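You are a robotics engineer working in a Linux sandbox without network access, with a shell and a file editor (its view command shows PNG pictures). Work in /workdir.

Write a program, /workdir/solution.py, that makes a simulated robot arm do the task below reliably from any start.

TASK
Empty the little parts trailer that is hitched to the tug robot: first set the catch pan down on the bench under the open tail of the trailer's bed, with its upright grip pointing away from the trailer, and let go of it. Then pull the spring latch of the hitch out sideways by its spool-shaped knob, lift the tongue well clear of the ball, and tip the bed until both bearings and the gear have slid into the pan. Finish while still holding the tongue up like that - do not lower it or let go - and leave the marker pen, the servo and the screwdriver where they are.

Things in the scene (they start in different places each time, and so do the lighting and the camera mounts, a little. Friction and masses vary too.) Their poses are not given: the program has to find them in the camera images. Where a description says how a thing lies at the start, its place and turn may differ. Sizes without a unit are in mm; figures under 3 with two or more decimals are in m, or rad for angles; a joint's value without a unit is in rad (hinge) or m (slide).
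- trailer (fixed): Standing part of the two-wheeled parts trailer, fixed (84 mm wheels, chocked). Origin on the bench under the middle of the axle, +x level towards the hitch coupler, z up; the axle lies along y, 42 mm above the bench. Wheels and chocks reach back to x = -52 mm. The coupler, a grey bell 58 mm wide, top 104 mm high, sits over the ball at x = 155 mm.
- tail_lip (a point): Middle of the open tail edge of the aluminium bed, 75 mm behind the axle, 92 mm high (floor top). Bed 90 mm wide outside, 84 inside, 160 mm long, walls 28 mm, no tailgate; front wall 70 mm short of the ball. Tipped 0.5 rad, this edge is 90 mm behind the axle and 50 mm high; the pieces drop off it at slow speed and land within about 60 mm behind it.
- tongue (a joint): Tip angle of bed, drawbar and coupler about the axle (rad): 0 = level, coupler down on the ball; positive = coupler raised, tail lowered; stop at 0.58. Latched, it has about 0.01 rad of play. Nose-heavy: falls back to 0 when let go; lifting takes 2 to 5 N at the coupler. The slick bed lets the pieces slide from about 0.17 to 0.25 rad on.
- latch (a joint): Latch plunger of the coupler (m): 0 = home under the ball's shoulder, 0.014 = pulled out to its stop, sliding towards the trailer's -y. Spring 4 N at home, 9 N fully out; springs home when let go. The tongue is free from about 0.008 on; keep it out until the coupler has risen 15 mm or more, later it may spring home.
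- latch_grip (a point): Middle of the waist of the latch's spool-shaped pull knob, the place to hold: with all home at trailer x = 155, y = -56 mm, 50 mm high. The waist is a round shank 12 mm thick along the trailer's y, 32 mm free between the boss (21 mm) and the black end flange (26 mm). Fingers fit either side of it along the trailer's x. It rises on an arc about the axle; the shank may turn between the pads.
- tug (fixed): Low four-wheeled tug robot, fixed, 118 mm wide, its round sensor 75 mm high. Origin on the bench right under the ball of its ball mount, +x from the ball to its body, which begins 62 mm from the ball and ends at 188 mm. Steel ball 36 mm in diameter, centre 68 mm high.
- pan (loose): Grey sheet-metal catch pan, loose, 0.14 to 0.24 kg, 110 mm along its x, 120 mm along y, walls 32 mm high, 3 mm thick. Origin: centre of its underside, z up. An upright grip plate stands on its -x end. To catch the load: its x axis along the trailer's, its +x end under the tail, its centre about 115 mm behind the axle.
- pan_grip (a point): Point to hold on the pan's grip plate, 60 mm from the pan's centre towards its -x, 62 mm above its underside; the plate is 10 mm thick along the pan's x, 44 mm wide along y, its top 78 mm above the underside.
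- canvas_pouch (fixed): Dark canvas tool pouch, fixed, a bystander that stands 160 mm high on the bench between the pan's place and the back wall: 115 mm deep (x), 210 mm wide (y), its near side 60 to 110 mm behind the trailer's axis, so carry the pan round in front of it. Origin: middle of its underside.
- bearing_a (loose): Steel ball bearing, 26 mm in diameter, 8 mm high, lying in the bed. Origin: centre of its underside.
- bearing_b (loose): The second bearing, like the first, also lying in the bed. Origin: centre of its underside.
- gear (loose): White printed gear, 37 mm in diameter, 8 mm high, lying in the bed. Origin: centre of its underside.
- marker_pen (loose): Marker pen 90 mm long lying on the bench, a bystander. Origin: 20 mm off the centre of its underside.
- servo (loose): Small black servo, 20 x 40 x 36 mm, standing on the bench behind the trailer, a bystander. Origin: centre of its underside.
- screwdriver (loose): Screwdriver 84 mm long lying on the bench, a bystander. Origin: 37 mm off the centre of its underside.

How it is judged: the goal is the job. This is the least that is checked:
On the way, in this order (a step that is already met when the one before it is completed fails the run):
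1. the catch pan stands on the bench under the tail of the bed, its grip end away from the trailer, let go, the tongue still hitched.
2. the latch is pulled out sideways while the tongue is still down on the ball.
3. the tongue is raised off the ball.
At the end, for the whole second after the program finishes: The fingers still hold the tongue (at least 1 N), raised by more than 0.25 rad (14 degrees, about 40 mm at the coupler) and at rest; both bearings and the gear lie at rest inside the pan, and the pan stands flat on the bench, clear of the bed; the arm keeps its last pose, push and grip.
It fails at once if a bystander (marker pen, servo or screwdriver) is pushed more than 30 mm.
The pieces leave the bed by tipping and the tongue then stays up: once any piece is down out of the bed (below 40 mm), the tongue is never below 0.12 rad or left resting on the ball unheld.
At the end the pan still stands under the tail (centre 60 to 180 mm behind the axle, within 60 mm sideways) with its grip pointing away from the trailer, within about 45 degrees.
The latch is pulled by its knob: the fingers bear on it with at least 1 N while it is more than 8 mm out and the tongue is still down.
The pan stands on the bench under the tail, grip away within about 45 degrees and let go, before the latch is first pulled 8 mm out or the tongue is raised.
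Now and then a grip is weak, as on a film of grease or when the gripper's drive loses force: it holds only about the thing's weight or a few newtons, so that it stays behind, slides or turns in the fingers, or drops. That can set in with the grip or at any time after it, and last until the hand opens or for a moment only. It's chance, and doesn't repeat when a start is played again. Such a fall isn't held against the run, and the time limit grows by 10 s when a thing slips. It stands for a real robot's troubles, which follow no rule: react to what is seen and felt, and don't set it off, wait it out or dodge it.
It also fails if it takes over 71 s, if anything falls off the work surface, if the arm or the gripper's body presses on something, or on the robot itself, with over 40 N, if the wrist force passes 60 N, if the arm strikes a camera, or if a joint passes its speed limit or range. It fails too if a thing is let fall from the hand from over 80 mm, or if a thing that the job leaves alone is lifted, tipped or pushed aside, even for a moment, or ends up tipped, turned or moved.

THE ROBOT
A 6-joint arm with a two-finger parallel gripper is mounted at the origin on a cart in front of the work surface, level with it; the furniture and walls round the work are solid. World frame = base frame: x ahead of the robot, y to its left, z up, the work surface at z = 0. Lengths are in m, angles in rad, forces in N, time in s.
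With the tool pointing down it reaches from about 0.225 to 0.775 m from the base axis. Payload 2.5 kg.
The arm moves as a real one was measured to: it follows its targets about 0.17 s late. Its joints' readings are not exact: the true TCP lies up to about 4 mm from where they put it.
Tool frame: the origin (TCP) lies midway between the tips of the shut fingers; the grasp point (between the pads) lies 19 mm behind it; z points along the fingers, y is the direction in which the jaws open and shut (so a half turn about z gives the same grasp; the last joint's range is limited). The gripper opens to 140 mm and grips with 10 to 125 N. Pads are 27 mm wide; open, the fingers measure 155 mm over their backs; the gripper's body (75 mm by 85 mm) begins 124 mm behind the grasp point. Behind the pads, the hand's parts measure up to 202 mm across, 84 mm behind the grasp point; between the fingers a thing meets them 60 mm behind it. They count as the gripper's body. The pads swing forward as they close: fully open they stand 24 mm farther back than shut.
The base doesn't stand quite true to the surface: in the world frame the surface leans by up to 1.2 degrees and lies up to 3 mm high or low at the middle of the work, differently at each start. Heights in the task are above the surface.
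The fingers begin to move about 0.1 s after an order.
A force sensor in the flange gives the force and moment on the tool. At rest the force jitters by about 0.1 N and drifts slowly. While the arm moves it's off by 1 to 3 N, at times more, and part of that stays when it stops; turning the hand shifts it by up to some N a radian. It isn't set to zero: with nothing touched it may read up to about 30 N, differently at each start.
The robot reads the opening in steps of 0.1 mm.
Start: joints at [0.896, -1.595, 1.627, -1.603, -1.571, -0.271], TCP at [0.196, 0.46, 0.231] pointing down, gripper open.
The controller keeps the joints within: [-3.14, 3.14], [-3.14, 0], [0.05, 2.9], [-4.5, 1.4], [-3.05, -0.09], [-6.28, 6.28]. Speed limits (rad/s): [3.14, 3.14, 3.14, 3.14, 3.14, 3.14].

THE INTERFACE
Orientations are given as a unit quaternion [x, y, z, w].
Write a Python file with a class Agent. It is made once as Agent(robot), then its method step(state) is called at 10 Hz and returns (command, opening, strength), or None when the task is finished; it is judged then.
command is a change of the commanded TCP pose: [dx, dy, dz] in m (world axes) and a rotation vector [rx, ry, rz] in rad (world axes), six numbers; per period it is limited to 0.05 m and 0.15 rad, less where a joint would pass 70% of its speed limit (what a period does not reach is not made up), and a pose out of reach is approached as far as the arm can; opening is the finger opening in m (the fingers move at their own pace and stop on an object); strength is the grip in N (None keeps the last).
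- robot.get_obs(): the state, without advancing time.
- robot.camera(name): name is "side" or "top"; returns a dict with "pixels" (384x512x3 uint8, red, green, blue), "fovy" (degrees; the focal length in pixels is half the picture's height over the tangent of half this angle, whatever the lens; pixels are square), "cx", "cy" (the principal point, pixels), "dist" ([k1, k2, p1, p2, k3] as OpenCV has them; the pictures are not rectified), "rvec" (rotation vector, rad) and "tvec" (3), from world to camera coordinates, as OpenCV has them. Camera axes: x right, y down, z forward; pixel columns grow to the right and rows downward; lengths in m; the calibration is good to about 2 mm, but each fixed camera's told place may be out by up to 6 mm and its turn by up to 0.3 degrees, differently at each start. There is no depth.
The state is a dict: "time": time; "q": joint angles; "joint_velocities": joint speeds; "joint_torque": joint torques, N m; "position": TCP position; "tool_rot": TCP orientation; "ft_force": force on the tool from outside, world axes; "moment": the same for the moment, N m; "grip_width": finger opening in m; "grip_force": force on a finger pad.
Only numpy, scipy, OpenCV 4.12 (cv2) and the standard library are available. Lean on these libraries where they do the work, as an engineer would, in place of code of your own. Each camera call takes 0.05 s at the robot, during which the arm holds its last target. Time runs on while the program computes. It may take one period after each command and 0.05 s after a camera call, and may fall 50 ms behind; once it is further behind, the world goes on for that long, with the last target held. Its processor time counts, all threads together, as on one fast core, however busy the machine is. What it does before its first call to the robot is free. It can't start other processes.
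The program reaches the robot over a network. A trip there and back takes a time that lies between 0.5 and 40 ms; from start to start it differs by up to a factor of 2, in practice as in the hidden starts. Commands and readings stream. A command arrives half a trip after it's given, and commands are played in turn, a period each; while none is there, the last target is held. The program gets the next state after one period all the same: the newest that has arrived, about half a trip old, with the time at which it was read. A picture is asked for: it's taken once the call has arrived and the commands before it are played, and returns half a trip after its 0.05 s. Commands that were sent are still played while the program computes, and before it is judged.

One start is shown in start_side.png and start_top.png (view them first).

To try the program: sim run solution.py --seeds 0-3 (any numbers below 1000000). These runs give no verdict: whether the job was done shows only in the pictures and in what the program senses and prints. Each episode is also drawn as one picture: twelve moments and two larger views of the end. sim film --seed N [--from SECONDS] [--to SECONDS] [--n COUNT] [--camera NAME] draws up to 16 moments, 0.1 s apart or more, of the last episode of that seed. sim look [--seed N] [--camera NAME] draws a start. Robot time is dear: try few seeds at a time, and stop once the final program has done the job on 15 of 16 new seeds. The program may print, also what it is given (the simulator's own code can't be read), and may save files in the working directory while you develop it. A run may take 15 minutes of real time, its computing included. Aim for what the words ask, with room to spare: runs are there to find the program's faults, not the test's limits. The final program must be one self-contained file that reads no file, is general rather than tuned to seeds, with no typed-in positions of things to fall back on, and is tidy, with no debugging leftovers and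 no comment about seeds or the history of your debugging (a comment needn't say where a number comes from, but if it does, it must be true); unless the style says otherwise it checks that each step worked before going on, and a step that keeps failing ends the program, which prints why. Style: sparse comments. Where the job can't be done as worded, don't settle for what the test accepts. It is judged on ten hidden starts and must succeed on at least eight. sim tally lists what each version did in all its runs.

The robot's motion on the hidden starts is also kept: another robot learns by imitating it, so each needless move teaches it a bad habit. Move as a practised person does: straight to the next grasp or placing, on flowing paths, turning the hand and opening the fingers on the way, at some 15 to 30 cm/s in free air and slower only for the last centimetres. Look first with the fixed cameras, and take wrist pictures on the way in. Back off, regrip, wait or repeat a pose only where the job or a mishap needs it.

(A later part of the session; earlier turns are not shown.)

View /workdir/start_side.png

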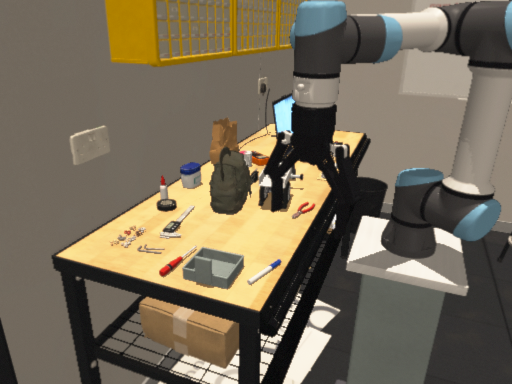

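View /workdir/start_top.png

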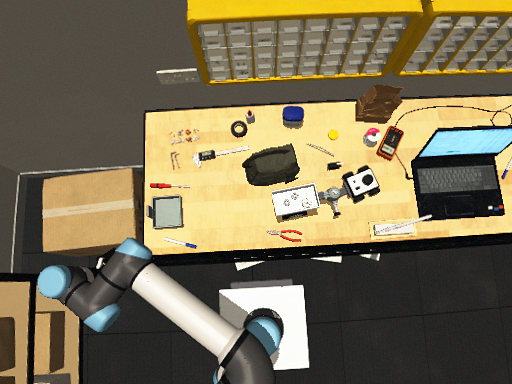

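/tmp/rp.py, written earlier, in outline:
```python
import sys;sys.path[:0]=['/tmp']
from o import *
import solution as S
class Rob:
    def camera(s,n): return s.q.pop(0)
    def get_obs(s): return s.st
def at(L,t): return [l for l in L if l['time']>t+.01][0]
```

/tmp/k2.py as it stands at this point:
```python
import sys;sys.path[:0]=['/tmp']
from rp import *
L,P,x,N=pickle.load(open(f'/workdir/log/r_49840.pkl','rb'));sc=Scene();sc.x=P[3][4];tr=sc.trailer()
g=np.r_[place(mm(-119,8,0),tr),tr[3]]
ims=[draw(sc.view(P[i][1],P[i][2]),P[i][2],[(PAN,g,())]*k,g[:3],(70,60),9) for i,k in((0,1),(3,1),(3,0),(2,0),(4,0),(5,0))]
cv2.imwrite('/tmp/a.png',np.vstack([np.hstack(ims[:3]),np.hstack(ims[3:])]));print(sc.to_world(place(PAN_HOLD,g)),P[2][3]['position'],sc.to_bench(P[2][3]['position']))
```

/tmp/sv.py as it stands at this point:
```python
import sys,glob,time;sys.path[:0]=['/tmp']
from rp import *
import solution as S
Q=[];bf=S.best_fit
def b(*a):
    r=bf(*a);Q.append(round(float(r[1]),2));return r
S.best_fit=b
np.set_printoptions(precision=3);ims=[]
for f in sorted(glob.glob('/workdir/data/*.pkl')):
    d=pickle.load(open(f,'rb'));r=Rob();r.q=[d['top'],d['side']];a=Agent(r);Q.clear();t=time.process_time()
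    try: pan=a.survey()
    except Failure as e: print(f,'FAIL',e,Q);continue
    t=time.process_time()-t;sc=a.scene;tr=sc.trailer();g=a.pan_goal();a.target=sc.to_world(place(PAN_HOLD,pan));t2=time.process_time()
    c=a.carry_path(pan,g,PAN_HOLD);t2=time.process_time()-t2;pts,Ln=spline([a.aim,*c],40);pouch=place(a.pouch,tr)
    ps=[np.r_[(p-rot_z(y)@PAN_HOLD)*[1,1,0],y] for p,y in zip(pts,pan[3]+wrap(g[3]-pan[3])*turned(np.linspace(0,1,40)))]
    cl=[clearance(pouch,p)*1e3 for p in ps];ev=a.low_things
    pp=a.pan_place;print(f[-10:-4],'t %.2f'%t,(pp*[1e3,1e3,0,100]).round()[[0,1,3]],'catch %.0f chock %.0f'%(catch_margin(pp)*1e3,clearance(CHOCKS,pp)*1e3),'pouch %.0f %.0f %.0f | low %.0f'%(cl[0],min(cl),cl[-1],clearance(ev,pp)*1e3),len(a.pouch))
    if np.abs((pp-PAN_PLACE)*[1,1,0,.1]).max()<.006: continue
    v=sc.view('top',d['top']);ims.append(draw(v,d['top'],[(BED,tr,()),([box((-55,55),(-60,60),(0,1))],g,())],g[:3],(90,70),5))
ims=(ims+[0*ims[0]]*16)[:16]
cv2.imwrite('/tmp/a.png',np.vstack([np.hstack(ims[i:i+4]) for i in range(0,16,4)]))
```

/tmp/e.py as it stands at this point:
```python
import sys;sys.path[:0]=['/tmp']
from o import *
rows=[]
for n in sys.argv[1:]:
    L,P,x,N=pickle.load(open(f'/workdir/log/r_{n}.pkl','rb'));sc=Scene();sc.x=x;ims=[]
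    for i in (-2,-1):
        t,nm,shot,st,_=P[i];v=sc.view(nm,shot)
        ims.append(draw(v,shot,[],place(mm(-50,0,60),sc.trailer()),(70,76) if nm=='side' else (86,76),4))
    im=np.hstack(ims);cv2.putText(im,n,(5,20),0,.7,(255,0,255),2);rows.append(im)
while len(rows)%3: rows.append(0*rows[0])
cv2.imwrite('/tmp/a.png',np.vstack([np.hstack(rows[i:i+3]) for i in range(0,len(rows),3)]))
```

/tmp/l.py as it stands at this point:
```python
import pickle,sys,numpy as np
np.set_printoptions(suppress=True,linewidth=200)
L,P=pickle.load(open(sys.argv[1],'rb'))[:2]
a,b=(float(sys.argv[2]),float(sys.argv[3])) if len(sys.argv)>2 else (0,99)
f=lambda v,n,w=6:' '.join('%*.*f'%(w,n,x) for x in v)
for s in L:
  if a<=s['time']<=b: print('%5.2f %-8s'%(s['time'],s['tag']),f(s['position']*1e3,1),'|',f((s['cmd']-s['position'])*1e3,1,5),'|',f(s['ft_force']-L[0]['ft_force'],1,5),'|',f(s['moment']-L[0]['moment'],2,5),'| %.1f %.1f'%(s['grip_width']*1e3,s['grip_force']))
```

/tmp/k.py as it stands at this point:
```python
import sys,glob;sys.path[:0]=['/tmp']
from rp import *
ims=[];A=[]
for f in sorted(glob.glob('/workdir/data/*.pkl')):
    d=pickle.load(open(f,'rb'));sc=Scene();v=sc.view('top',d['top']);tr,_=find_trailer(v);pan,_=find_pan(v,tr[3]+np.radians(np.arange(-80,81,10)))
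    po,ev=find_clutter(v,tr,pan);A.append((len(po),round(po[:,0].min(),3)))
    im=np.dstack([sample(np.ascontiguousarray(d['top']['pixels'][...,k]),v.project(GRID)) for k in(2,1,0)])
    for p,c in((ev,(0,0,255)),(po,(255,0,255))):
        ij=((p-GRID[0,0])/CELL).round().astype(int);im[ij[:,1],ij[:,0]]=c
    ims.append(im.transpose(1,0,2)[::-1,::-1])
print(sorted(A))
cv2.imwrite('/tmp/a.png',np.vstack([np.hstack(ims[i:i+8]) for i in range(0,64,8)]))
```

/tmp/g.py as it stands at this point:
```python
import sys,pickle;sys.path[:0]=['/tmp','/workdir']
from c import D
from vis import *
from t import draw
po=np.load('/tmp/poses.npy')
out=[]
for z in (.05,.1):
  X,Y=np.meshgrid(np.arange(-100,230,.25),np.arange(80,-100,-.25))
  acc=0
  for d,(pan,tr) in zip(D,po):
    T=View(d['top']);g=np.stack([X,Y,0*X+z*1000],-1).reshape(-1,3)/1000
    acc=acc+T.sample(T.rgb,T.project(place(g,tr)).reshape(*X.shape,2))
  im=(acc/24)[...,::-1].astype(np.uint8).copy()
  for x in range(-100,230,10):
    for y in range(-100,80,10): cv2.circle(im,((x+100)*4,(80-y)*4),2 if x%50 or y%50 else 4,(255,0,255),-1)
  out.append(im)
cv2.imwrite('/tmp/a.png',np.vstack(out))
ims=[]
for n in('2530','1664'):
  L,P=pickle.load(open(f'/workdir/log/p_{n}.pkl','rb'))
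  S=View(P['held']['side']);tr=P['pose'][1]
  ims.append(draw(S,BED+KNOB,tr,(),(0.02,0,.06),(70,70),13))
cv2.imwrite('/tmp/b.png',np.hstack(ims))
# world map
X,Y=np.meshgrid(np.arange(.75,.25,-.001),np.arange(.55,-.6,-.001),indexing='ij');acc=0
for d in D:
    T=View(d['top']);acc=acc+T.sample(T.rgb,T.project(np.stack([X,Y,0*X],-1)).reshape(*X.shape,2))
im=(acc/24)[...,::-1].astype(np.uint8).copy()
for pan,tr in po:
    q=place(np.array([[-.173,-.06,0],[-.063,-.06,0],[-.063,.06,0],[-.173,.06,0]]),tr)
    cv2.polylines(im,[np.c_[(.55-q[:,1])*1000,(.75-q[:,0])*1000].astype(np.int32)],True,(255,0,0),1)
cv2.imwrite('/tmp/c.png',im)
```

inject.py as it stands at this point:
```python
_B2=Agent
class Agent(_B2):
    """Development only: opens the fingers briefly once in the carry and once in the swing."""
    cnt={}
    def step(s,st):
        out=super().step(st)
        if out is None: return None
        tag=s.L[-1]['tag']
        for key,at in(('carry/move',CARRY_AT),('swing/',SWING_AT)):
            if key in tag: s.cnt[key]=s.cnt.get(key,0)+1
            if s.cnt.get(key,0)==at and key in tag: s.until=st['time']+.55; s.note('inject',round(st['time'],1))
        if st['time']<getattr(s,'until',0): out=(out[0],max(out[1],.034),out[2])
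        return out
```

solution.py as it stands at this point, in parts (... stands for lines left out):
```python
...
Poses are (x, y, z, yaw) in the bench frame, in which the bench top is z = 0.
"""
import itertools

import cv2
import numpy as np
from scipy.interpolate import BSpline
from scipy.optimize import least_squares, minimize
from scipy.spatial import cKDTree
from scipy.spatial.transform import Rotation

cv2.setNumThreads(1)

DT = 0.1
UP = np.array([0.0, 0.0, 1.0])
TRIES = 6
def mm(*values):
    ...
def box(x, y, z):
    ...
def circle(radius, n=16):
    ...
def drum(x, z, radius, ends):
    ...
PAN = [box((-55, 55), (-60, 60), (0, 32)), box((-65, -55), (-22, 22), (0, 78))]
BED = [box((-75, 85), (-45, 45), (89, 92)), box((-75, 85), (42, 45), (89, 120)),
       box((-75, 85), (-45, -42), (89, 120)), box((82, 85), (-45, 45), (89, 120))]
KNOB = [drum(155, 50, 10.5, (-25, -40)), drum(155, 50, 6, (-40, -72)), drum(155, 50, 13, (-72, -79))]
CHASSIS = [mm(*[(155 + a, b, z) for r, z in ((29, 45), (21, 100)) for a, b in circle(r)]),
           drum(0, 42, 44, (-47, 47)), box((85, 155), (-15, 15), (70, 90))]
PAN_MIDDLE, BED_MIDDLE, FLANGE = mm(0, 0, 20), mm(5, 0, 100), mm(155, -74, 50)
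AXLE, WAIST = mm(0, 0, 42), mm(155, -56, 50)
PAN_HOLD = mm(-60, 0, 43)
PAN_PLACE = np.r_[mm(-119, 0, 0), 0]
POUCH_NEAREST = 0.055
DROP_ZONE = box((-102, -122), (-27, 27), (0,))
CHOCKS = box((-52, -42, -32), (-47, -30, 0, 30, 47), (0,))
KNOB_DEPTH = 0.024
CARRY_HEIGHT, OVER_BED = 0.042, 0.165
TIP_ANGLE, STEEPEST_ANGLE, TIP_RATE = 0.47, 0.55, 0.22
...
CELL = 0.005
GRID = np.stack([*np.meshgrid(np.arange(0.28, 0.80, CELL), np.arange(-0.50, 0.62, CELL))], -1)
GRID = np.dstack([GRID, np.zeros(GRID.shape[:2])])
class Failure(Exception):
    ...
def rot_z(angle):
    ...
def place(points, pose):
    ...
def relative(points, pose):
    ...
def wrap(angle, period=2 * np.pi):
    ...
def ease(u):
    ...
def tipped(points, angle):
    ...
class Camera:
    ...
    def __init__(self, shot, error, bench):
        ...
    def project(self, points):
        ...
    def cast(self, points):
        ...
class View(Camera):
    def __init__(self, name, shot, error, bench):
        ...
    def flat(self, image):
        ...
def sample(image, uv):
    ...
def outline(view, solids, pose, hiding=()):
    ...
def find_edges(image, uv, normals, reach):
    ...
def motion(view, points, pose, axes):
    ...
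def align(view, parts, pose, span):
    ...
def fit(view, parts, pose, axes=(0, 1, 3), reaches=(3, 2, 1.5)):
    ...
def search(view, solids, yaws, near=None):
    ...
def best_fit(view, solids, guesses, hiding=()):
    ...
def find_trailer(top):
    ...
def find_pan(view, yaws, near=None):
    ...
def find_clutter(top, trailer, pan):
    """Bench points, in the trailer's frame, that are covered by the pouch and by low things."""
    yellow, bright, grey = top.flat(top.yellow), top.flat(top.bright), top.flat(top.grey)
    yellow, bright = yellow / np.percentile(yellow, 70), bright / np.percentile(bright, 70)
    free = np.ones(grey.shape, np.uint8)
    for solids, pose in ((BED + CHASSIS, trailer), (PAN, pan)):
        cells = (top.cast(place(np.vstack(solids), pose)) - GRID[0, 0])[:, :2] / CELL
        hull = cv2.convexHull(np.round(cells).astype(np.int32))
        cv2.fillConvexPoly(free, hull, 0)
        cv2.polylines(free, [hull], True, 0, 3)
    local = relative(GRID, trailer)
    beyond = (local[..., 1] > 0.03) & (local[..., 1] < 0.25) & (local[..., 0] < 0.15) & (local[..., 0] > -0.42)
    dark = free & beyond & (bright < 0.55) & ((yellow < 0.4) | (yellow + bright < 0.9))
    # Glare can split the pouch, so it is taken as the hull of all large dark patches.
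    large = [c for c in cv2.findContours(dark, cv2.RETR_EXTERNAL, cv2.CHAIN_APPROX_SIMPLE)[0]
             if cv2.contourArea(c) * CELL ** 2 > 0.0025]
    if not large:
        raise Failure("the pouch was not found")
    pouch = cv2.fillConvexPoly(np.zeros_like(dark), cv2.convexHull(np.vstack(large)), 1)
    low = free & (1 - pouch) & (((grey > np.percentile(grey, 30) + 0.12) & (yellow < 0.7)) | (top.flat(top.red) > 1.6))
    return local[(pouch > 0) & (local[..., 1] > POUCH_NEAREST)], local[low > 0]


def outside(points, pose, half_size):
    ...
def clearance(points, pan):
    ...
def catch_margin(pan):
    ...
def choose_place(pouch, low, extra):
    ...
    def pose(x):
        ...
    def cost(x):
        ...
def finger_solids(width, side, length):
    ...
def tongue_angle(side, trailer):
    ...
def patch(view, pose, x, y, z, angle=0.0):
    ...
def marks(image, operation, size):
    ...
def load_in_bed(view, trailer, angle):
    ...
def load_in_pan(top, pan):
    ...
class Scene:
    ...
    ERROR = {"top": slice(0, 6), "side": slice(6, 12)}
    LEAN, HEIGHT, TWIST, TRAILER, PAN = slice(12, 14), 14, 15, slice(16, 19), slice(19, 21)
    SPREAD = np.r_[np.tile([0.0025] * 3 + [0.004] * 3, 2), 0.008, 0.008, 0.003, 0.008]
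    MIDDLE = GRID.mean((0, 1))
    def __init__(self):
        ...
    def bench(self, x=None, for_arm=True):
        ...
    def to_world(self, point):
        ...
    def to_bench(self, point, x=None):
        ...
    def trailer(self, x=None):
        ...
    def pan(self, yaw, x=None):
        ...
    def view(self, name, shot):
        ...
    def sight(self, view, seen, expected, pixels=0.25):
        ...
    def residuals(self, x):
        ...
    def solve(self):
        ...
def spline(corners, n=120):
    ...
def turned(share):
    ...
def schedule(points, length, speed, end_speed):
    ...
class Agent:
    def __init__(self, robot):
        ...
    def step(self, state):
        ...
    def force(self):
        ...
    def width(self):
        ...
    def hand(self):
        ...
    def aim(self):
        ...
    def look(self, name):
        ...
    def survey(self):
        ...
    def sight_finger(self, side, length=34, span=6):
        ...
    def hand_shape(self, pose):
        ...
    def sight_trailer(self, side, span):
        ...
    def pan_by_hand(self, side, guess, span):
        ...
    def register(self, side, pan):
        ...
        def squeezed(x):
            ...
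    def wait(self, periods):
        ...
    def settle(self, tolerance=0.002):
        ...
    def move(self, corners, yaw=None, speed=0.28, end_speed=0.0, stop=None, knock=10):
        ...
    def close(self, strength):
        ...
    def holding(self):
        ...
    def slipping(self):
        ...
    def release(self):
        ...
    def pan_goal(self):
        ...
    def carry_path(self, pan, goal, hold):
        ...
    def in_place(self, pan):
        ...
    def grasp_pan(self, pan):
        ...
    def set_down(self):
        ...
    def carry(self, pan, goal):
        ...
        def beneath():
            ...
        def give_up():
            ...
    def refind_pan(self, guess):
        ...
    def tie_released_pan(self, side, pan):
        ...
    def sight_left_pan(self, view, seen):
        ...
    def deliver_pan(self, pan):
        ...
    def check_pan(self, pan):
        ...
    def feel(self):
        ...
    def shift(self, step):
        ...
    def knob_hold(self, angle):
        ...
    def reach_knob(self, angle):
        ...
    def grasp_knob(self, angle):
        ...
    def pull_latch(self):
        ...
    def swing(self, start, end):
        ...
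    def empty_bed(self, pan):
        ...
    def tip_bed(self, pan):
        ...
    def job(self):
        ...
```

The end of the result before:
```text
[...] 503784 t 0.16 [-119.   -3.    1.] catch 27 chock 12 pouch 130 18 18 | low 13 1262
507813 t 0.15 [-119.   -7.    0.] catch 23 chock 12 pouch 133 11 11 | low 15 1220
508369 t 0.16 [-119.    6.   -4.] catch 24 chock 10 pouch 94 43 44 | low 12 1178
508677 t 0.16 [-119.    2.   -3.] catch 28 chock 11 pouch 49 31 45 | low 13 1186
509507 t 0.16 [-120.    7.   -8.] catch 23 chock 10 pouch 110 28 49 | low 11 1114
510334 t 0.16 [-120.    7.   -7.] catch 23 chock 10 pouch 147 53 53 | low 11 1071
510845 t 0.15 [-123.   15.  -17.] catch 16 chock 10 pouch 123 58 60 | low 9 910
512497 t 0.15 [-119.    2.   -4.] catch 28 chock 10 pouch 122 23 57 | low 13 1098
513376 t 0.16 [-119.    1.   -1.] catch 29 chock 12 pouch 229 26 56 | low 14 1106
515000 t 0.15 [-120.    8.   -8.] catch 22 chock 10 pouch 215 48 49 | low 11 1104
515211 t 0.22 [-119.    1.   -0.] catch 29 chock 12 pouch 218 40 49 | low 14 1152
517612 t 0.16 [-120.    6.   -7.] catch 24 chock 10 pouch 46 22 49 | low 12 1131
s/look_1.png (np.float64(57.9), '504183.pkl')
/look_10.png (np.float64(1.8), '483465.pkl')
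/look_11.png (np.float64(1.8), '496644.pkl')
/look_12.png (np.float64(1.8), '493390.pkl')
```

```bash
cd /workdir; cat > /tmp/k2.py <<'E'
import sys,glob;sys.path[:0]=['/tmp']
from rp import *
d=pickle.load(open('/workdir/data/491298.pkl','rb'));v=Scene().view('top',d['top']);tr,_=find_trailer(v);pan,_=find_pan(v,tr[3]+np.radians(np.arange(-80,81,10)))
po,ev=find_clutter(v,tr,pan);c0=place(PAN_PLACE[:3],tr);im=draw(v,d['top'],[],c0,(100,70),12);c=v.project(c0).round()-[50,35]
for q in (v.project(place(ev,tr))-c+.5)*12: cv2.circle(im,tuple(q.astype(int).tolist()),3,(255,0,0),-1)
cv2.imwrite('/tmp/a.png',im);print(ev[outside(ev,PAN_PLACE,mm(55,60))<.005]*1e3)
D={f:pickle.load(open(f,'rb'))['top']['pixels'][...,::-1] for f in glob.glob('/workdir/data/??????.pkl')}
for k,s in enumerate((100,101,103,112,113,114,115,124,125,126,127)):
    im=cv2.resize(cv2.imread(f'/workdir/pics/look_{k+2}.png'),(512,384),interpolation=cv2.INTER_AREA);print(s,min((round(np.abs(im.astype(float)-v).mean(),1),k[-10:]) for k,v in D.items()))
E
ls pics | grep look; python3 /tmp/k2.py
```

View /tmp/a.png

```text
look_1.png
look_10.png
look_11.png
look_12.png
look_2.png
look_3.png
look_4.png
look_5.png
look_6.png
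look_7.png
look_8.png
look_9.png
[[ -79.7   28.3    0. ]
 [ -78.6   38.3    0. ]
 [ -78.    43.2    0. ]
 [ -76.9   53.2    0. ]
 [ -76.3   58.1    0. ]
 [ -83.5   38.8    0. ]
 [ -81.3   58.7    0. ]
 [ -80.7   63.7    0. ]
 [ -91.8   54.9    0. ]
 [-110.4  -63.8    0. ]
 [-115.4  -63.2    0. ]
 [-120.3  -62.7    0. ]
 [-125.3  -62.1    0. ]
 [-124.7  -57.1    0. ]
 [-130.3  -61.5    0. ]
 [-129.7  -56.5    0. ]
 [-135.2  -60.9    0. ]
 [-134.7  -56.     0. ]
 [-140.2  -60.4    0. ]
 [-139.6  -55.4    0. ]
 [-145.2  -59.8    0. ]
 [-144.6  -54.8    0. ]
 [-150.1  -59.2    0. ]
 [-149.6  -54.3    0. ]
 [-155.1  -58.7    0. ]
 [-154.5  -53.7    0. ]
 [-160.1  -58.1    0. ]
 [-159.5  -53.1    0. ]
 [-165.   -57.5    0. ]
 [-164.5  -52.6    0. ]
 [-170.   -57.     0. ]
 [-169.4  -52.     0. ]
 [-175.   -56.4    0. ]
 [-174.4  -51.4    0. ]]
100 (np.float64(1.7), '506674.pkl')
101 (np.float64(1.7), '510845.pkl')
103 (np.float64(1.8), '517612.pkl')
112 (np.float64(1.9), '515169.pkl')
113 (np.float64(1.7), '499372.pkl')
114 (np.float64(1.8), '491298.pkl')
115 (np.float64(1.8), '508369.pkl')
124 (np.float64(1.7), '531125.pkl')
125 (np.float64(1.8), '483465.pkl')
126 (np.float64(1.8), '496644.pkl')
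127 (np.float64(1.8), '493390.pkl')
```

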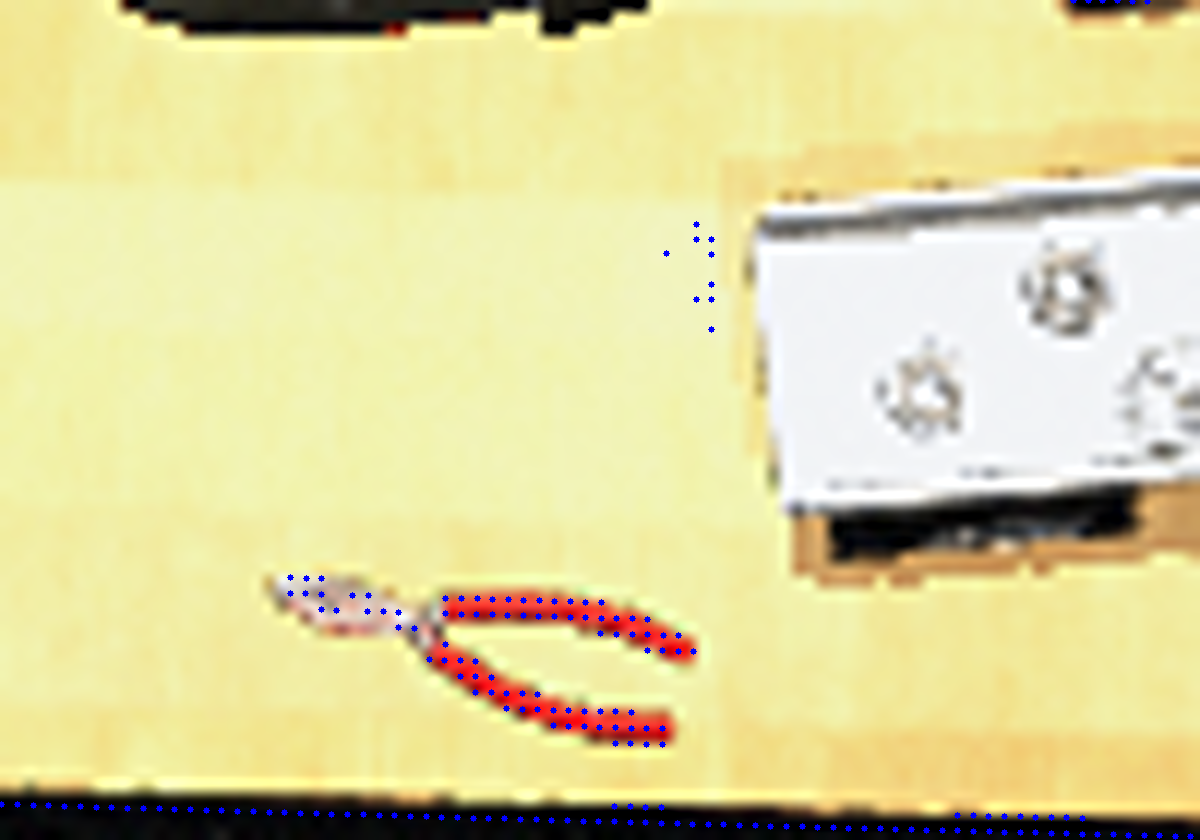

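```bash
cd /workdir; python3 - <<'E'
s=open('solution.py').read()
def rep(a,b,n=1):
    global s
    assert s.count(a)==n,(a,s.count(a))
    s=s.replace(a,b)
i=s.index('    low = free &');j=s.index('    return local[(pouch')
s=s[:i]+'''    paler = (yellow < 0.65 * median_filter(yellow, 11)) & (grey > median_filter(grey, 11) + 0.06)
    low = free & (1 - pouch) & (paler | (top.flat(top.red) > 1.6))
    _, labels, stats, _ = cv2.connectedComponentsWithStats(low)
    low &= stats[labels, cv2.CC_STAT_AREA] >= 6
'''+s[j:]
rep('from scipy.optimize','from scipy.ndimage import median_filter\nfrom scipy.optimize')
open('solution.py','w').write(s)
E
python3 /tmp/sv.py | grep -v '\[-119.    0.    0.\]'; python3 /tmp/k.py >/dev/null 2>&1; cat > /tmp/k.py <<'E'
import sys,glob;sys.path[:0]=['/tmp']
from rp import *
ims=[]
for f in sorted(glob.glob('/workdir/data/*.pkl')):
    d=pickle.load(open(f,'rb'));sc=Scene();v=sc.view('top',d['top']);tr,_=find_trailer(v);pan,_=find_pan(v,tr[3]+np.radians(np.arange(-80,81,10)))
    po,ev=find_clutter(v,tr,pan)
    im=np.dstack([sample(np.ascontiguousarray(d['top']['pixels'][...,k]),v.project(GRID)) for k in(2,1,0)])
    for p,c in((ev,(255,0,0)),(po,(255,0,255))):
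        ij=((place(p,tr)-GRID[0,0])/CELL).round().astype(int);im[ij[:,1],ij[:,0]]=c
    ims.append(im.transpose(1,0,2)[::-1,::-1])
cv2.imwrite('/tmp/b.png',np.vstack([np.hstack(ims[i:i+8]) for i in range(0,64,8)]))
E
python3 /tmp/k.py
sed -i "s/max(out\[1\],.034)/max(out[1],.06)/" inject.py
for v in "99 8" "99 15" "99 23"; do set -- $v; (cat solution.py devtail.py; echo "CARRY_AT=$1;SWING_AT=$2"; cat inject.py) > dev_s$2.py; done; cat solution.py devtail.py > dev.py
(sim run dev.py --seeds 132,101; sim run dev_s8.py --seeds 114 ; sim run dev_s15.py --seeds 17 ;  sim run dev_s23.py --seeds 126) | grep -v drawn
```

View /tmp/b.png

```text
ta/001 t 0.23 [-119.    2.   -2.] catch 28 chock 11 pouch 74 34 41 | low 13 1213
ta/011 t 0.23 [-119.   -1.    1.] catch 29 chock 11 pouch 190 12 12 | low 48 1278
ta/012 t 0.22 [-119.  -14.   -0.] catch 16 chock 12 pouch 255 10 10 | low 65 1207
ta/021 t 0.28 [-119.  -13.    2.] catch 17 chock 11 pouch 221 10 10 | low 75 1105
ta/022 t 0.29 [-119.    1.   -0.] catch 29 chock 12 pouch 143 39 43 | low 14 1215
ta/023 t 0.22 [-120.  -11.    6.] catch 19 chock 10 pouch 284 10 10 | low 58 1211
485075 t 0.30 [-118.    4.   -2.] catch 26 chock 10 pouch 169 60 65 | low 12 982
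485225 t 0.23 [-119.    4.   -5.] catch 26 chock 10 pouch 96 25 43 | low 13 1186
488372 t 0.23 [-119.   -3.    1.] catch 27 chock 12 pouch 105 12 12 | low 53 1245
491298 t 0.23 [-121.   12.  -11.] catch 18 chock 10 pouch 211 55 55 | low 10 996
496644 t 0.31 [-117.   13.   -2.] catch 16 chock 10 pouch 136 26 51 | low 7 1047
498403 t 0.23 [-121.   26.  -15.] catch 4 chock 10 pouch 88 27 58 | low 7 854
503695 t 0.23 [-119.   -3.    3.] catch 27 chock 10 pouch 89 11 11 | low 51 1235
507813 t 0.23 [-119.   -7.    0.] catch 23 chock 12 pouch 133 11 11 | low 49 1220
508369 t 0.23 [-119.    6.   -4.] catch 24 chock 10 pouch 94 43 44 | low 12 1178
508677 t 0.24 [-119.    2.   -3.] catch 28 chock 11 pouch 49 31 45 | low 13 1186
509507 t 0.23 [-120.    7.   -8.] catch 23 chock 10 pouch 110 28 49 | low 11 1114
510334 t 0.24 [-120.    7.   -7.] catch 23 chock 10 pouch 147 53 53 | low 11 1071
510845 t 0.22 [-123.   15.  -17.] catch 16 chock 10 pouch 123 58 60 | low 9 910
512497 t 0.23 [-119.    2.   -4.] catch 28 chock 10 pouch 122 23 57 | low 13 1098
513376 t 0.24 [-119.    1.   -1.] catch 29 chock 12 pouch 229 26 56 | low 14 1106
515000 t 0.23 [-120.    8.   -8.] catch 22 chock 10 pouch 215 48 49 | low 11 1104
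515211 t 0.31 [-119.    1.   -0.] catch 29 chock 12 pouch 218 40 49 | low 14 1152
517612 t 0.23 [-120.    9.   -9.] catch 21 chock 10 pouch 46 22 47 | low 10 1131
seed 132: ran (16.56 s, 0.27 s of it while the program computed)
  peaks (forces smoothed over 0.04 s; joint_speed as a share of its limit): {'wrist_N': 19.94, 'joint_speed': 0.22}
  printed:
    log 49840 {'w': [9.5, 11.2], 'goal': [-121.0, 26.0, -15.0], 'slide': [-3], 'pan': [[-121.0, 28.0, -0.14], [-117.0, 28.0, -0.15]]} ang [0.47, 0.48, 0.48] slow [(0.0, 0.28)]
seed 101: ran (15.99 s, 0.28 s of it while the program computed)
  peaks (forces smoothed over 0.04 s; joint_speed as a share of its limit): {'wrist_N': 20.44, 'joint_speed': 0.21}
  printed:
    log 51084 {'w': [9.4, 11.2], 'goal': [-123.0, 15.0, -17.0], 'slide': [-1], 'pan': [[-122.0, 14.0, -0.16], [-120.0, 14.0, -0.17]]} ang [0.46, 0.47, 0.47] slow [(0.0, 0.25)]
2 run
seed 114: ran (21.04 s, 0.28 s of it while the program computed)
  peaks (forces smoothed over 0.04 s; joint_speed as a share of its limit): {'wrist_N': 19.71, 'joint_speed': 0.3}
  printed:
    log 49129 {'w': [9.4, 11.2, 11.2], 'goal': [-121.0, 12.0, -11.0], 'slide': [-6], 'pan': [[-122.0, 9.0, -0.11], [-119.0, 10.0, -0.11]], 'inject': [12.2]} ang [0.02, 0.46, 0.47, 0.47] slow [(0.0, 0.23)]
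1 run
seed 17: ran (21.84 s, 0.39 s of it while the program computed)
  peaks (forces smoothed over 0.04 s; joint_speed as a share of its limit): {'wrist_N': 18.59, 'joint_speed': 0.25}
  printed:
    log 48409 {'w': [9.5, 11.3, 11.2], 'goal': [-119.0, 0.0, 0.0], 'slide': [0], 'pan': [[-119.0, -4.0, -0.0], [-119.0, -4.0, -0.0]], 'inject': [13.3]} ang [0.13, 0.46, 0.46, 0.46, 0.46] slow [(0.0, 0.25)]
1 run
seed 126: ran (24.99 s, 0.49 s of it while the program computed)
  peaks (forces smoothed over 0.04 s; joint_speed as a share of its limit): {'wrist_N': 33.19, 'joint_speed': 0.19}
  printed:
    log 49664 {'w': [9.5, 9.5, 11.2, 11.2], 'goal': [-117.0, 13.0, -2.0], 'slide': [-1, -2], 'pan': [[-393.0, 114.0, 0.41], [-117.0, 13.0, -0.01], [-114.0, 14.0, -0.02]], 'inject': [16.6]} ang [0.23, 0.13, 0.45, 0.45, 0.45] slow [(0.0, 0.31)]
1 run
```

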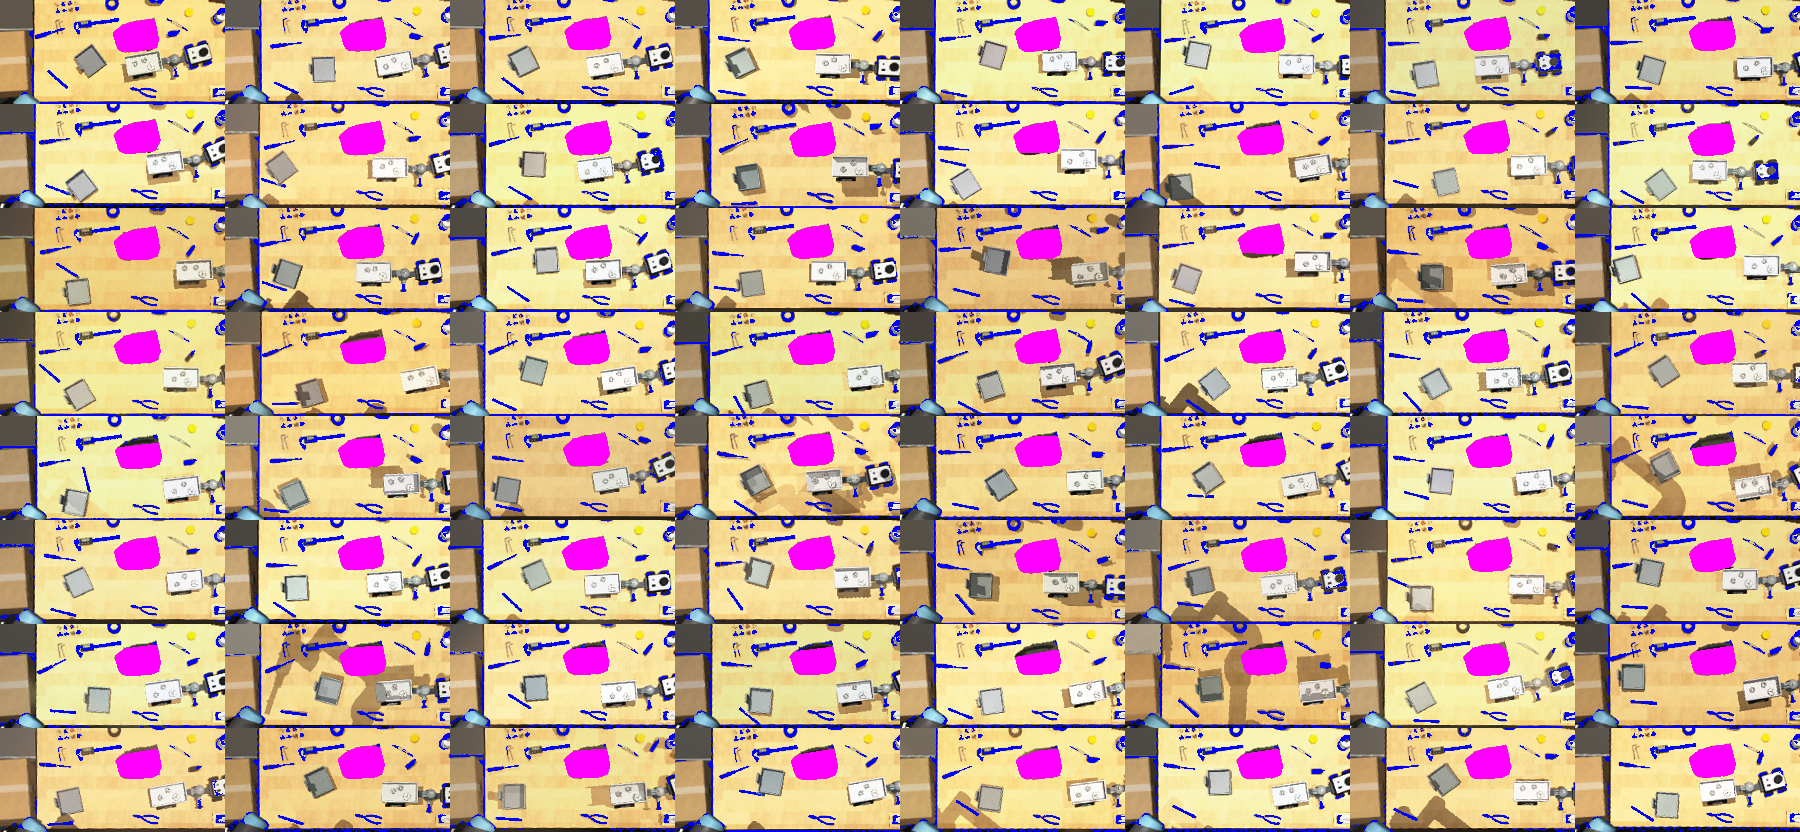

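```bash
cd /workdir; python3 /tmp/e.py 49840 51084 49129 48409 49664 52625; python3 /tmp/l.py log/r_49664.pkl 16.4 21 | cut -c1-140;  python3 /tmp/l.py log/r_49664.pkl 3 6 | cut -c1-140
```

View /tmp/a.png

```text
16.48 swing/shift         395.0 -374.7   88.9 |  -1.7   3.8   7.5 |   8.5  -0.9  -2.5 | -0.28 -2.82 -0.01 | 10.6 29.1
16.57 swing/shift         394.8 -373.2   92.0 |  -1.6   3.2   5.9 |   8.6  -1.0  -1.4 | -0.30 -2.83  0.00 | 10.6 29.0
16.68 swing/shift         394.5 -371.8   94.6 |  -1.4   2.3   4.0 |   8.3  -1.6  -2.6 | -0.52 -2.88 -0.00 | 10.6 29.0
16.77 empty_bed/shift     394.1 -369.8   96.2 |  -1.1   0.6   2.4 |   6.0   7.4  -4.7 |  2.39 -2.25  0.03 | 28.7 3.9
16.88 empty_bed/shift     393.3 -369.9   97.7 |  -0.2   0.7   0.9 |  -0.5  -0.3   0.2 | -0.02 -0.03 -0.03 | 53.8 0.0
17.10 swing/shift         393.1 -369.4   98.6 |  -0.1   0.3   0.9 |  -0.4  -0.1   0.3 |  0.02 -0.02 -0.03 | 60.0 0.0
17.20 swing/shift         393.1 -369.3   98.7 |  -0.1   0.8   2.7 |  -0.6  -0.5  -0.0 | -0.02 -0.03 -0.02 | 60.0 0.0
17.30 swing/shift         393.0 -369.1   99.1 |  -0.2   1.5   4.9 |  -0.7  -0.1  -0.2 | -0.01 -0.05 -0.03 | 60.0 0.0
17.40 swing/shift         393.0 -368.7  100.3 |  -0.4   2.4   7.2 |  -0.1   0.3   0.2 |  0.00 -0.03 -0.04 | 41.8 0.0
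17.50 swing/shift         392.9 -368.1  102.3 |  -0.5   3.0   8.6 |  -0.2  -0.6   0.0 | -0.01 -0.03 -0.02 | 16.8 0.0
17.60 empty_bed/shift     392.7 -367.2  105.2 |  -0.3   2.1   5.8 |  -0.5  -0.2  -0.4 | -0.01 -0.04 -0.03 | 0.1 0.0
17.70 tip_bed/release     392.6 -366.1  108.4 |  -0.2   1.0   2.6 |   0.1  -0.2   0.2 | -0.00 -0.05 -0.02 | 0.0 0.0
17.80 tip_bed/release     392.5 -365.5  110.2 |  -0.1   0.4   0.8 |  -0.6  -0.6   0.5 |  0.02 -0.04 -0.03 | 0.0 0.0
17.90 tip_bed/release     392.4 -365.2  110.7 |  -0.0   0.1   0.2 |  -0.2  -0.8   0.4 |  0.01 -0.04 -0.03 | 18.1 0.0
18.00 tip_bed/wait        392.4 -365.1  110.9 |  -0.0   0.0   0.1 |  -0.8  -0.8   0.1 |  0.00 -0.05 -0.02 | 31.9 0.0
18.10 tip_bed/wait        392.4 -365.1  111.0 |  -0.0   0.0   0.0 |  -0.5  -0.8   0.6 | -0.00 -0.04 -0.02 | 32.0 0.0
18.20 reach_kno/move      392.4 -365.1  111.0 |   1.4  -1.5  -2.5 |  -0.7  -0.6   0.7 | -0.01 -0.05 -0.03 | 32.0 0.0
18.37 reach_kno/move      392.5 -365.2  110.9 |   5.4  -5.6 -10.0 |  -1.0  -0.3   0.1 |  0.02 -0.02 -0.01 | 32.0 0.0
18.47 reach_kno/move      393.3 -366.1  109.6 |  10.1 -10.5 -21.9 |  -0.7  -0.3   1.2 |  0.03 -0.00 -0.03 | 39.9 0.0
18.57 reach_kno/move      395.9 -368.7  104.9 |  11.5 -12.0 -30.4 |  -0.7   0.3   1.1 |  0.04 -0.02 -0.02 | 40.0 0.0
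18.67 reach_kno/move      400.0 -373.1   95.8 |   9.3  -9.8 -32.0 |  -1.0   0.2   0.9 |  0.00 -0.03 -0.02 | 40.0 0.0
18.77 reach_kno/move      404.3 -377.5   83.9 |   5.9  -6.2 -28.1 |  -0.7  -0.1   1.2 | -0.02 -0.06 -0.03 | 40.0 0.0
18.87 reach_kno/move      407.3 -380.7   72.2 |   3.0  -3.2 -21.2 |  -0.6  -0.1   0.5 | -0.01 -0.07 -0.01 | 40.0 0.0
18.97 reach_kno/move      409.0 -382.5   62.6 |   1.3  -1.4 -13.1 |   0.5  -0.9  -0.1 | -0.02 -0.07 -0.03 | 40.0 0.0
19.07 reach_kno/settle    409.8 -383.4   55.8 |   0.5  -0.5  -6.3 |  -0.8  -0.4  -0.0 | -0.02 -0.05  0.00 | 40.0 0.0
19.17 tip_bed/grasp_kno   410.1 -383.7   51.7 |  -0.8  -0.3  -2.5 |  -1.3   0.1   1.0 |  0.01 -0.05 -0.03 | 40.0 0.0
19.39 close/close         410.2 -384.0   49.6 |  -0.9  -0.0  -0.3 |  -0.9  -0.2   1.3 |  0.01 -0.05 -0.02 | 40.0 0.0
19.49 close/close         409.8 -384.0   49.4 |  -0.5  -0.0  -0.1 |  -1.4  -0.5   1.1 | -0.01 -0.03 -0.02 | 40.0 0.0
19.59 close/close         409.5 -384.0   49.3 |  -0.2  -0.0  -0.0 |  -1.4  -0.7   0.9 | -0.00 -0.04 -0.02 | 21.8 0.0
19.69 close/close         409.6 -385.1   49.8 |  -0.3   1.1  -0.5 |   1.6  -8.1  -1.2 | -2.64 -0.86  0.00 | 11.2 16.2
19.79 pull_latc/shift     409.6 -385.1   49.7 |  -3.2   0.2  -0.4 |   1.4  -8.4  -1.0 | -2.57 -0.93  0.01 | 11.2 16.2
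19.89 pull_latc/shift     409.5 -385.1   49.8 |  -6.0  -0.7  -0.4 |   3.3  -7.8  -1.4 | -2.47 -1.48  0.00 | 10.6 29.8
19.99 pull_latc/shift     408.4 -385.4   49.8 |  -7.8  -1.3  -0.4 |   5.1  -7.0  -1.2 | -2.12 -1.85  0.02 | 10.6 29.7
20.09 pull_latc/shift     406.1 -385.9   49.7 |  -8.4  -1.5  -0.4 |   6.2  -5.6  -2.1 | -1.63 -2.03  0.04 | 10.6 29.7
20.19 pull_latc/shift     403.4 -386.5   49.6 |  -6.7  -1.3  -0.3 |   6.6  -3.3  -1.9 | -1.13 -2.24  0.03 | 10.6 29.7
20.29 pull_latc/shift     400.7 -387.0   49.6 |  -5.0  -1.0  -0.2 |   7.4  -3.0  -2.3 | -0.71 -2.43  0.05 | 10.6 29.7
20.39 pull_latc/shift     398.9 -387.4   49.5 |  -4.0  -0.8  -0.2 |   8.2  -1.8  -2.5 | -0.42 -2.60  0.04 | 10.6 29.7
20.49 pull_latc/shift     397.6 -387.7   49.5 |  -3.8  -0.8  -0.1 |   8.3  -0.7  -2.6 | -0.22 -2.73  0.05 | 10.6 29.7
20.59 pull_latc/shift     396.6 -387.9   49.5 |  -3.7  -0.7  -0.1 |   9.3   0.1  -2.8 | -0.09 -2.80  0.05 | 10.6 29.6
20.69 pull_latc/shift     395.6 -388.1   49.5 |  -3.8  -0.7  -0.1 |  11.3  -0.1  -2.4 |  0.05 -3.57  0.04 | 10.6 29.6
20.79 pull_latc/shift     395.4 -388.1   49.6 |  -0.8  -0.2  -0.2 |  17.2   1.2  -2.2 |  0.39 -5.55  0.03 | 10.6 29.6
20.89 swing/shift         395.3 -388.1   49.8 |  -0.2   0.0   0.4 |  20.7   1.3  -2.5 |  0.61 -6.82  0.05 | 10.6 29.6
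20.99 swing/shift         395.6 -388.0   49.7 |  -0.4   0.3   2.2 |  14.5   0.6  -2.6 |  0.28 -4.74  0.04 | 10.6 29.6
 3.08 close/close         453.4  256.4   43.4 |   0.0   0.0  -0.3 |  -0.1  -1.2   0.4 | -0.01 -0.04 -0.02 | 27.8 0.0
 3.17 close/close         453.6  256.4   43.4 |  -0.2  -0.0  -0.3 |   0.0   0.3   1.3 | -0.07  0.02 -0.05 | 9.5 16.1
 3.27 carry/move          453.6  256.4   43.3 |  -0.1   0.0   3.1 |  -0.5   0.3   2.6 | -0.17  0.06 -0.04 | 9.5 16.1
 3.52 carry/move          453.5  256.4   43.4 |  -0.1   0.1  12.8 |   0.6  -0.3   0.5 | -0.26 -0.19 -0.02 | 9.5 16.0
 3.62 carry/move          453.2  256.4   44.9 |   0.2   0.2  24.6 |  -0.3  -0.4  -2.1 |  0.03  0.01 -0.04 | 9.5 16.2
 3.72 carry/move          453.2  256.4   50.7 |   0.1  -1.5  28.9 |   0.9  -0.3  -2.8 |  0.04  0.01 -0.03 | 9.5 16.2
 3.82 carry/move          453.4  256.4   60.8 |  -0.9 -10.0  24.0 |  -1.3  -0.2  -2.3 |  0.07 -0.00 -0.01 | 9.5 16.2
 3.92 carry/move          453.4  255.4   71.4 |  -2.9 -25.2  13.9 |  -0.5   0.1  -0.5 |  0.15 -0.01 -0.03 | 9.5 16.0
 4.02 carry/settle        453.0  250.5   79.3 |  -2.5 -20.2   5.9 |  -0.3   1.4  -0.6 |  0.17 -0.02 -0.03 | 9.6 9.8
 4.12 carry/settle        451.9  240.2   83.2 |  -1.3 -10.0   2.1 |  -0.6  -0.1  -0.5 | -0.11  0.01 -0.01 | 9.2 18.2
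 4.22 carry/move          451.1  233.6   84.7 |  -0.5  -3.4  -1.9 |   0.1   0.3  -0.9 | -0.07  0.02 -0.01 | 9.2 18.2
 4.32 carry/move          450.7  231.3   84.9 |  -0.1  -1.1  -5.6 |  -0.3   0.1  -1.3 |  0.02  0.01 -0.00 | 9.2 18.2
 4.42 carry/move          450.6  230.6   83.8 |  -0.0  -0.4  -7.9 |  -0.8   0.2  -1.3 |  0.04  0.01 -0.03 | 9.2 18.2
 4.52 carry/move          450.5  230.3   81.3 |   0.0  -0.1  -8.9 |  -0.1   0.0   0.4 |  0.04  0.02 -0.03 | 9.2 18.2
 4.62 carry/move          450.5  230.2   78.2 |   0.1  -0.1  -9.2 |  -0.7   0.7   0.0 |  0.05 -0.02 -0.02 | 9.2 18.2
 4.72 carry/move          450.5  230.2   74.8 |   0.1  -0.1  -9.2 |  -0.4  -0.6  -0.2 |  0.04  0.00 -0.03 | 9.2 18.2
 4.82 carry/move          450.5  230.2   71.4 |   0.1  -0.1  -9.3 |  -0.7  -0.5  -0.4 |  0.04 -0.00 -0.02 | 9.2 18.2
 4.92 carry/move          450.5  230.1   68.0 |   0.1  -0.1  -9.3 |   0.9   0.2  -1.0 |  0.04 -0.00 -0.01 | 9.2 18.2
 5.02 carry/move          450.5  230.1   64.6 |   0.1  -0.1  -9.3 |   0.4  -0.3  -0.3 |  0.04 -0.02 -0.03 | 9.2 18.2
 5.12 carry/move          450.5  230.1   61.1 |   0.1  -0.1  -9.3 |  -0.9  -0.0  -0.7 |  0.05  0.02 -0.01 | 9.2 18.2
 5.22 carry/move          450.5  230.1   57.7 |   0.1  -0.1  -9.3 |   0.2  -0.5  -1.2 |  0.04  0.00 -0.01 | 9.2 18.2
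 5.32 carry/move          450.5  230.1   54.3 |   0.1  -0.1  -9.3 |  -1.3  -0.4  -0.9 |  0.03  0.01 -0.01 | 9.2 18.2
 5.42 carry/move          450.4  230.0   50.8 |   0.1  -0.0  -7.5 |  -0.4  -0.1  -0.3 |  0.04 -0.01 -0.01 | 9.2 18.2
 5.52 deliver_p/release   450.5  230.0   47.5 |   0.0   0.0   0.0 |  -0.0   0.3   5.1 | -0.03 -0.12  0.01 | 9.2 18.5
 5.62 deliver_p/release   451.9  230.3   47.0 |  -1.4  -0.3   0.5 |  -7.2  -0.5  36.1 | -0.49  2.22 -0.20 | 9.2 21.8
 5.72 grasp_pan/move      450.6  230.0   46.2 |   0.2   0.1  -1.1 |  -0.6   0.1   0.1 | -0.01  0.00 -0.03 | 27.4 0.0
 5.93 grasp_pan/move      450.6  230.1   47.3 |   0.6   0.4  -5.8 |  -0.3  -0.7   0.5 | -0.01 -0.02 -0.01 | 32.0 0.0
```

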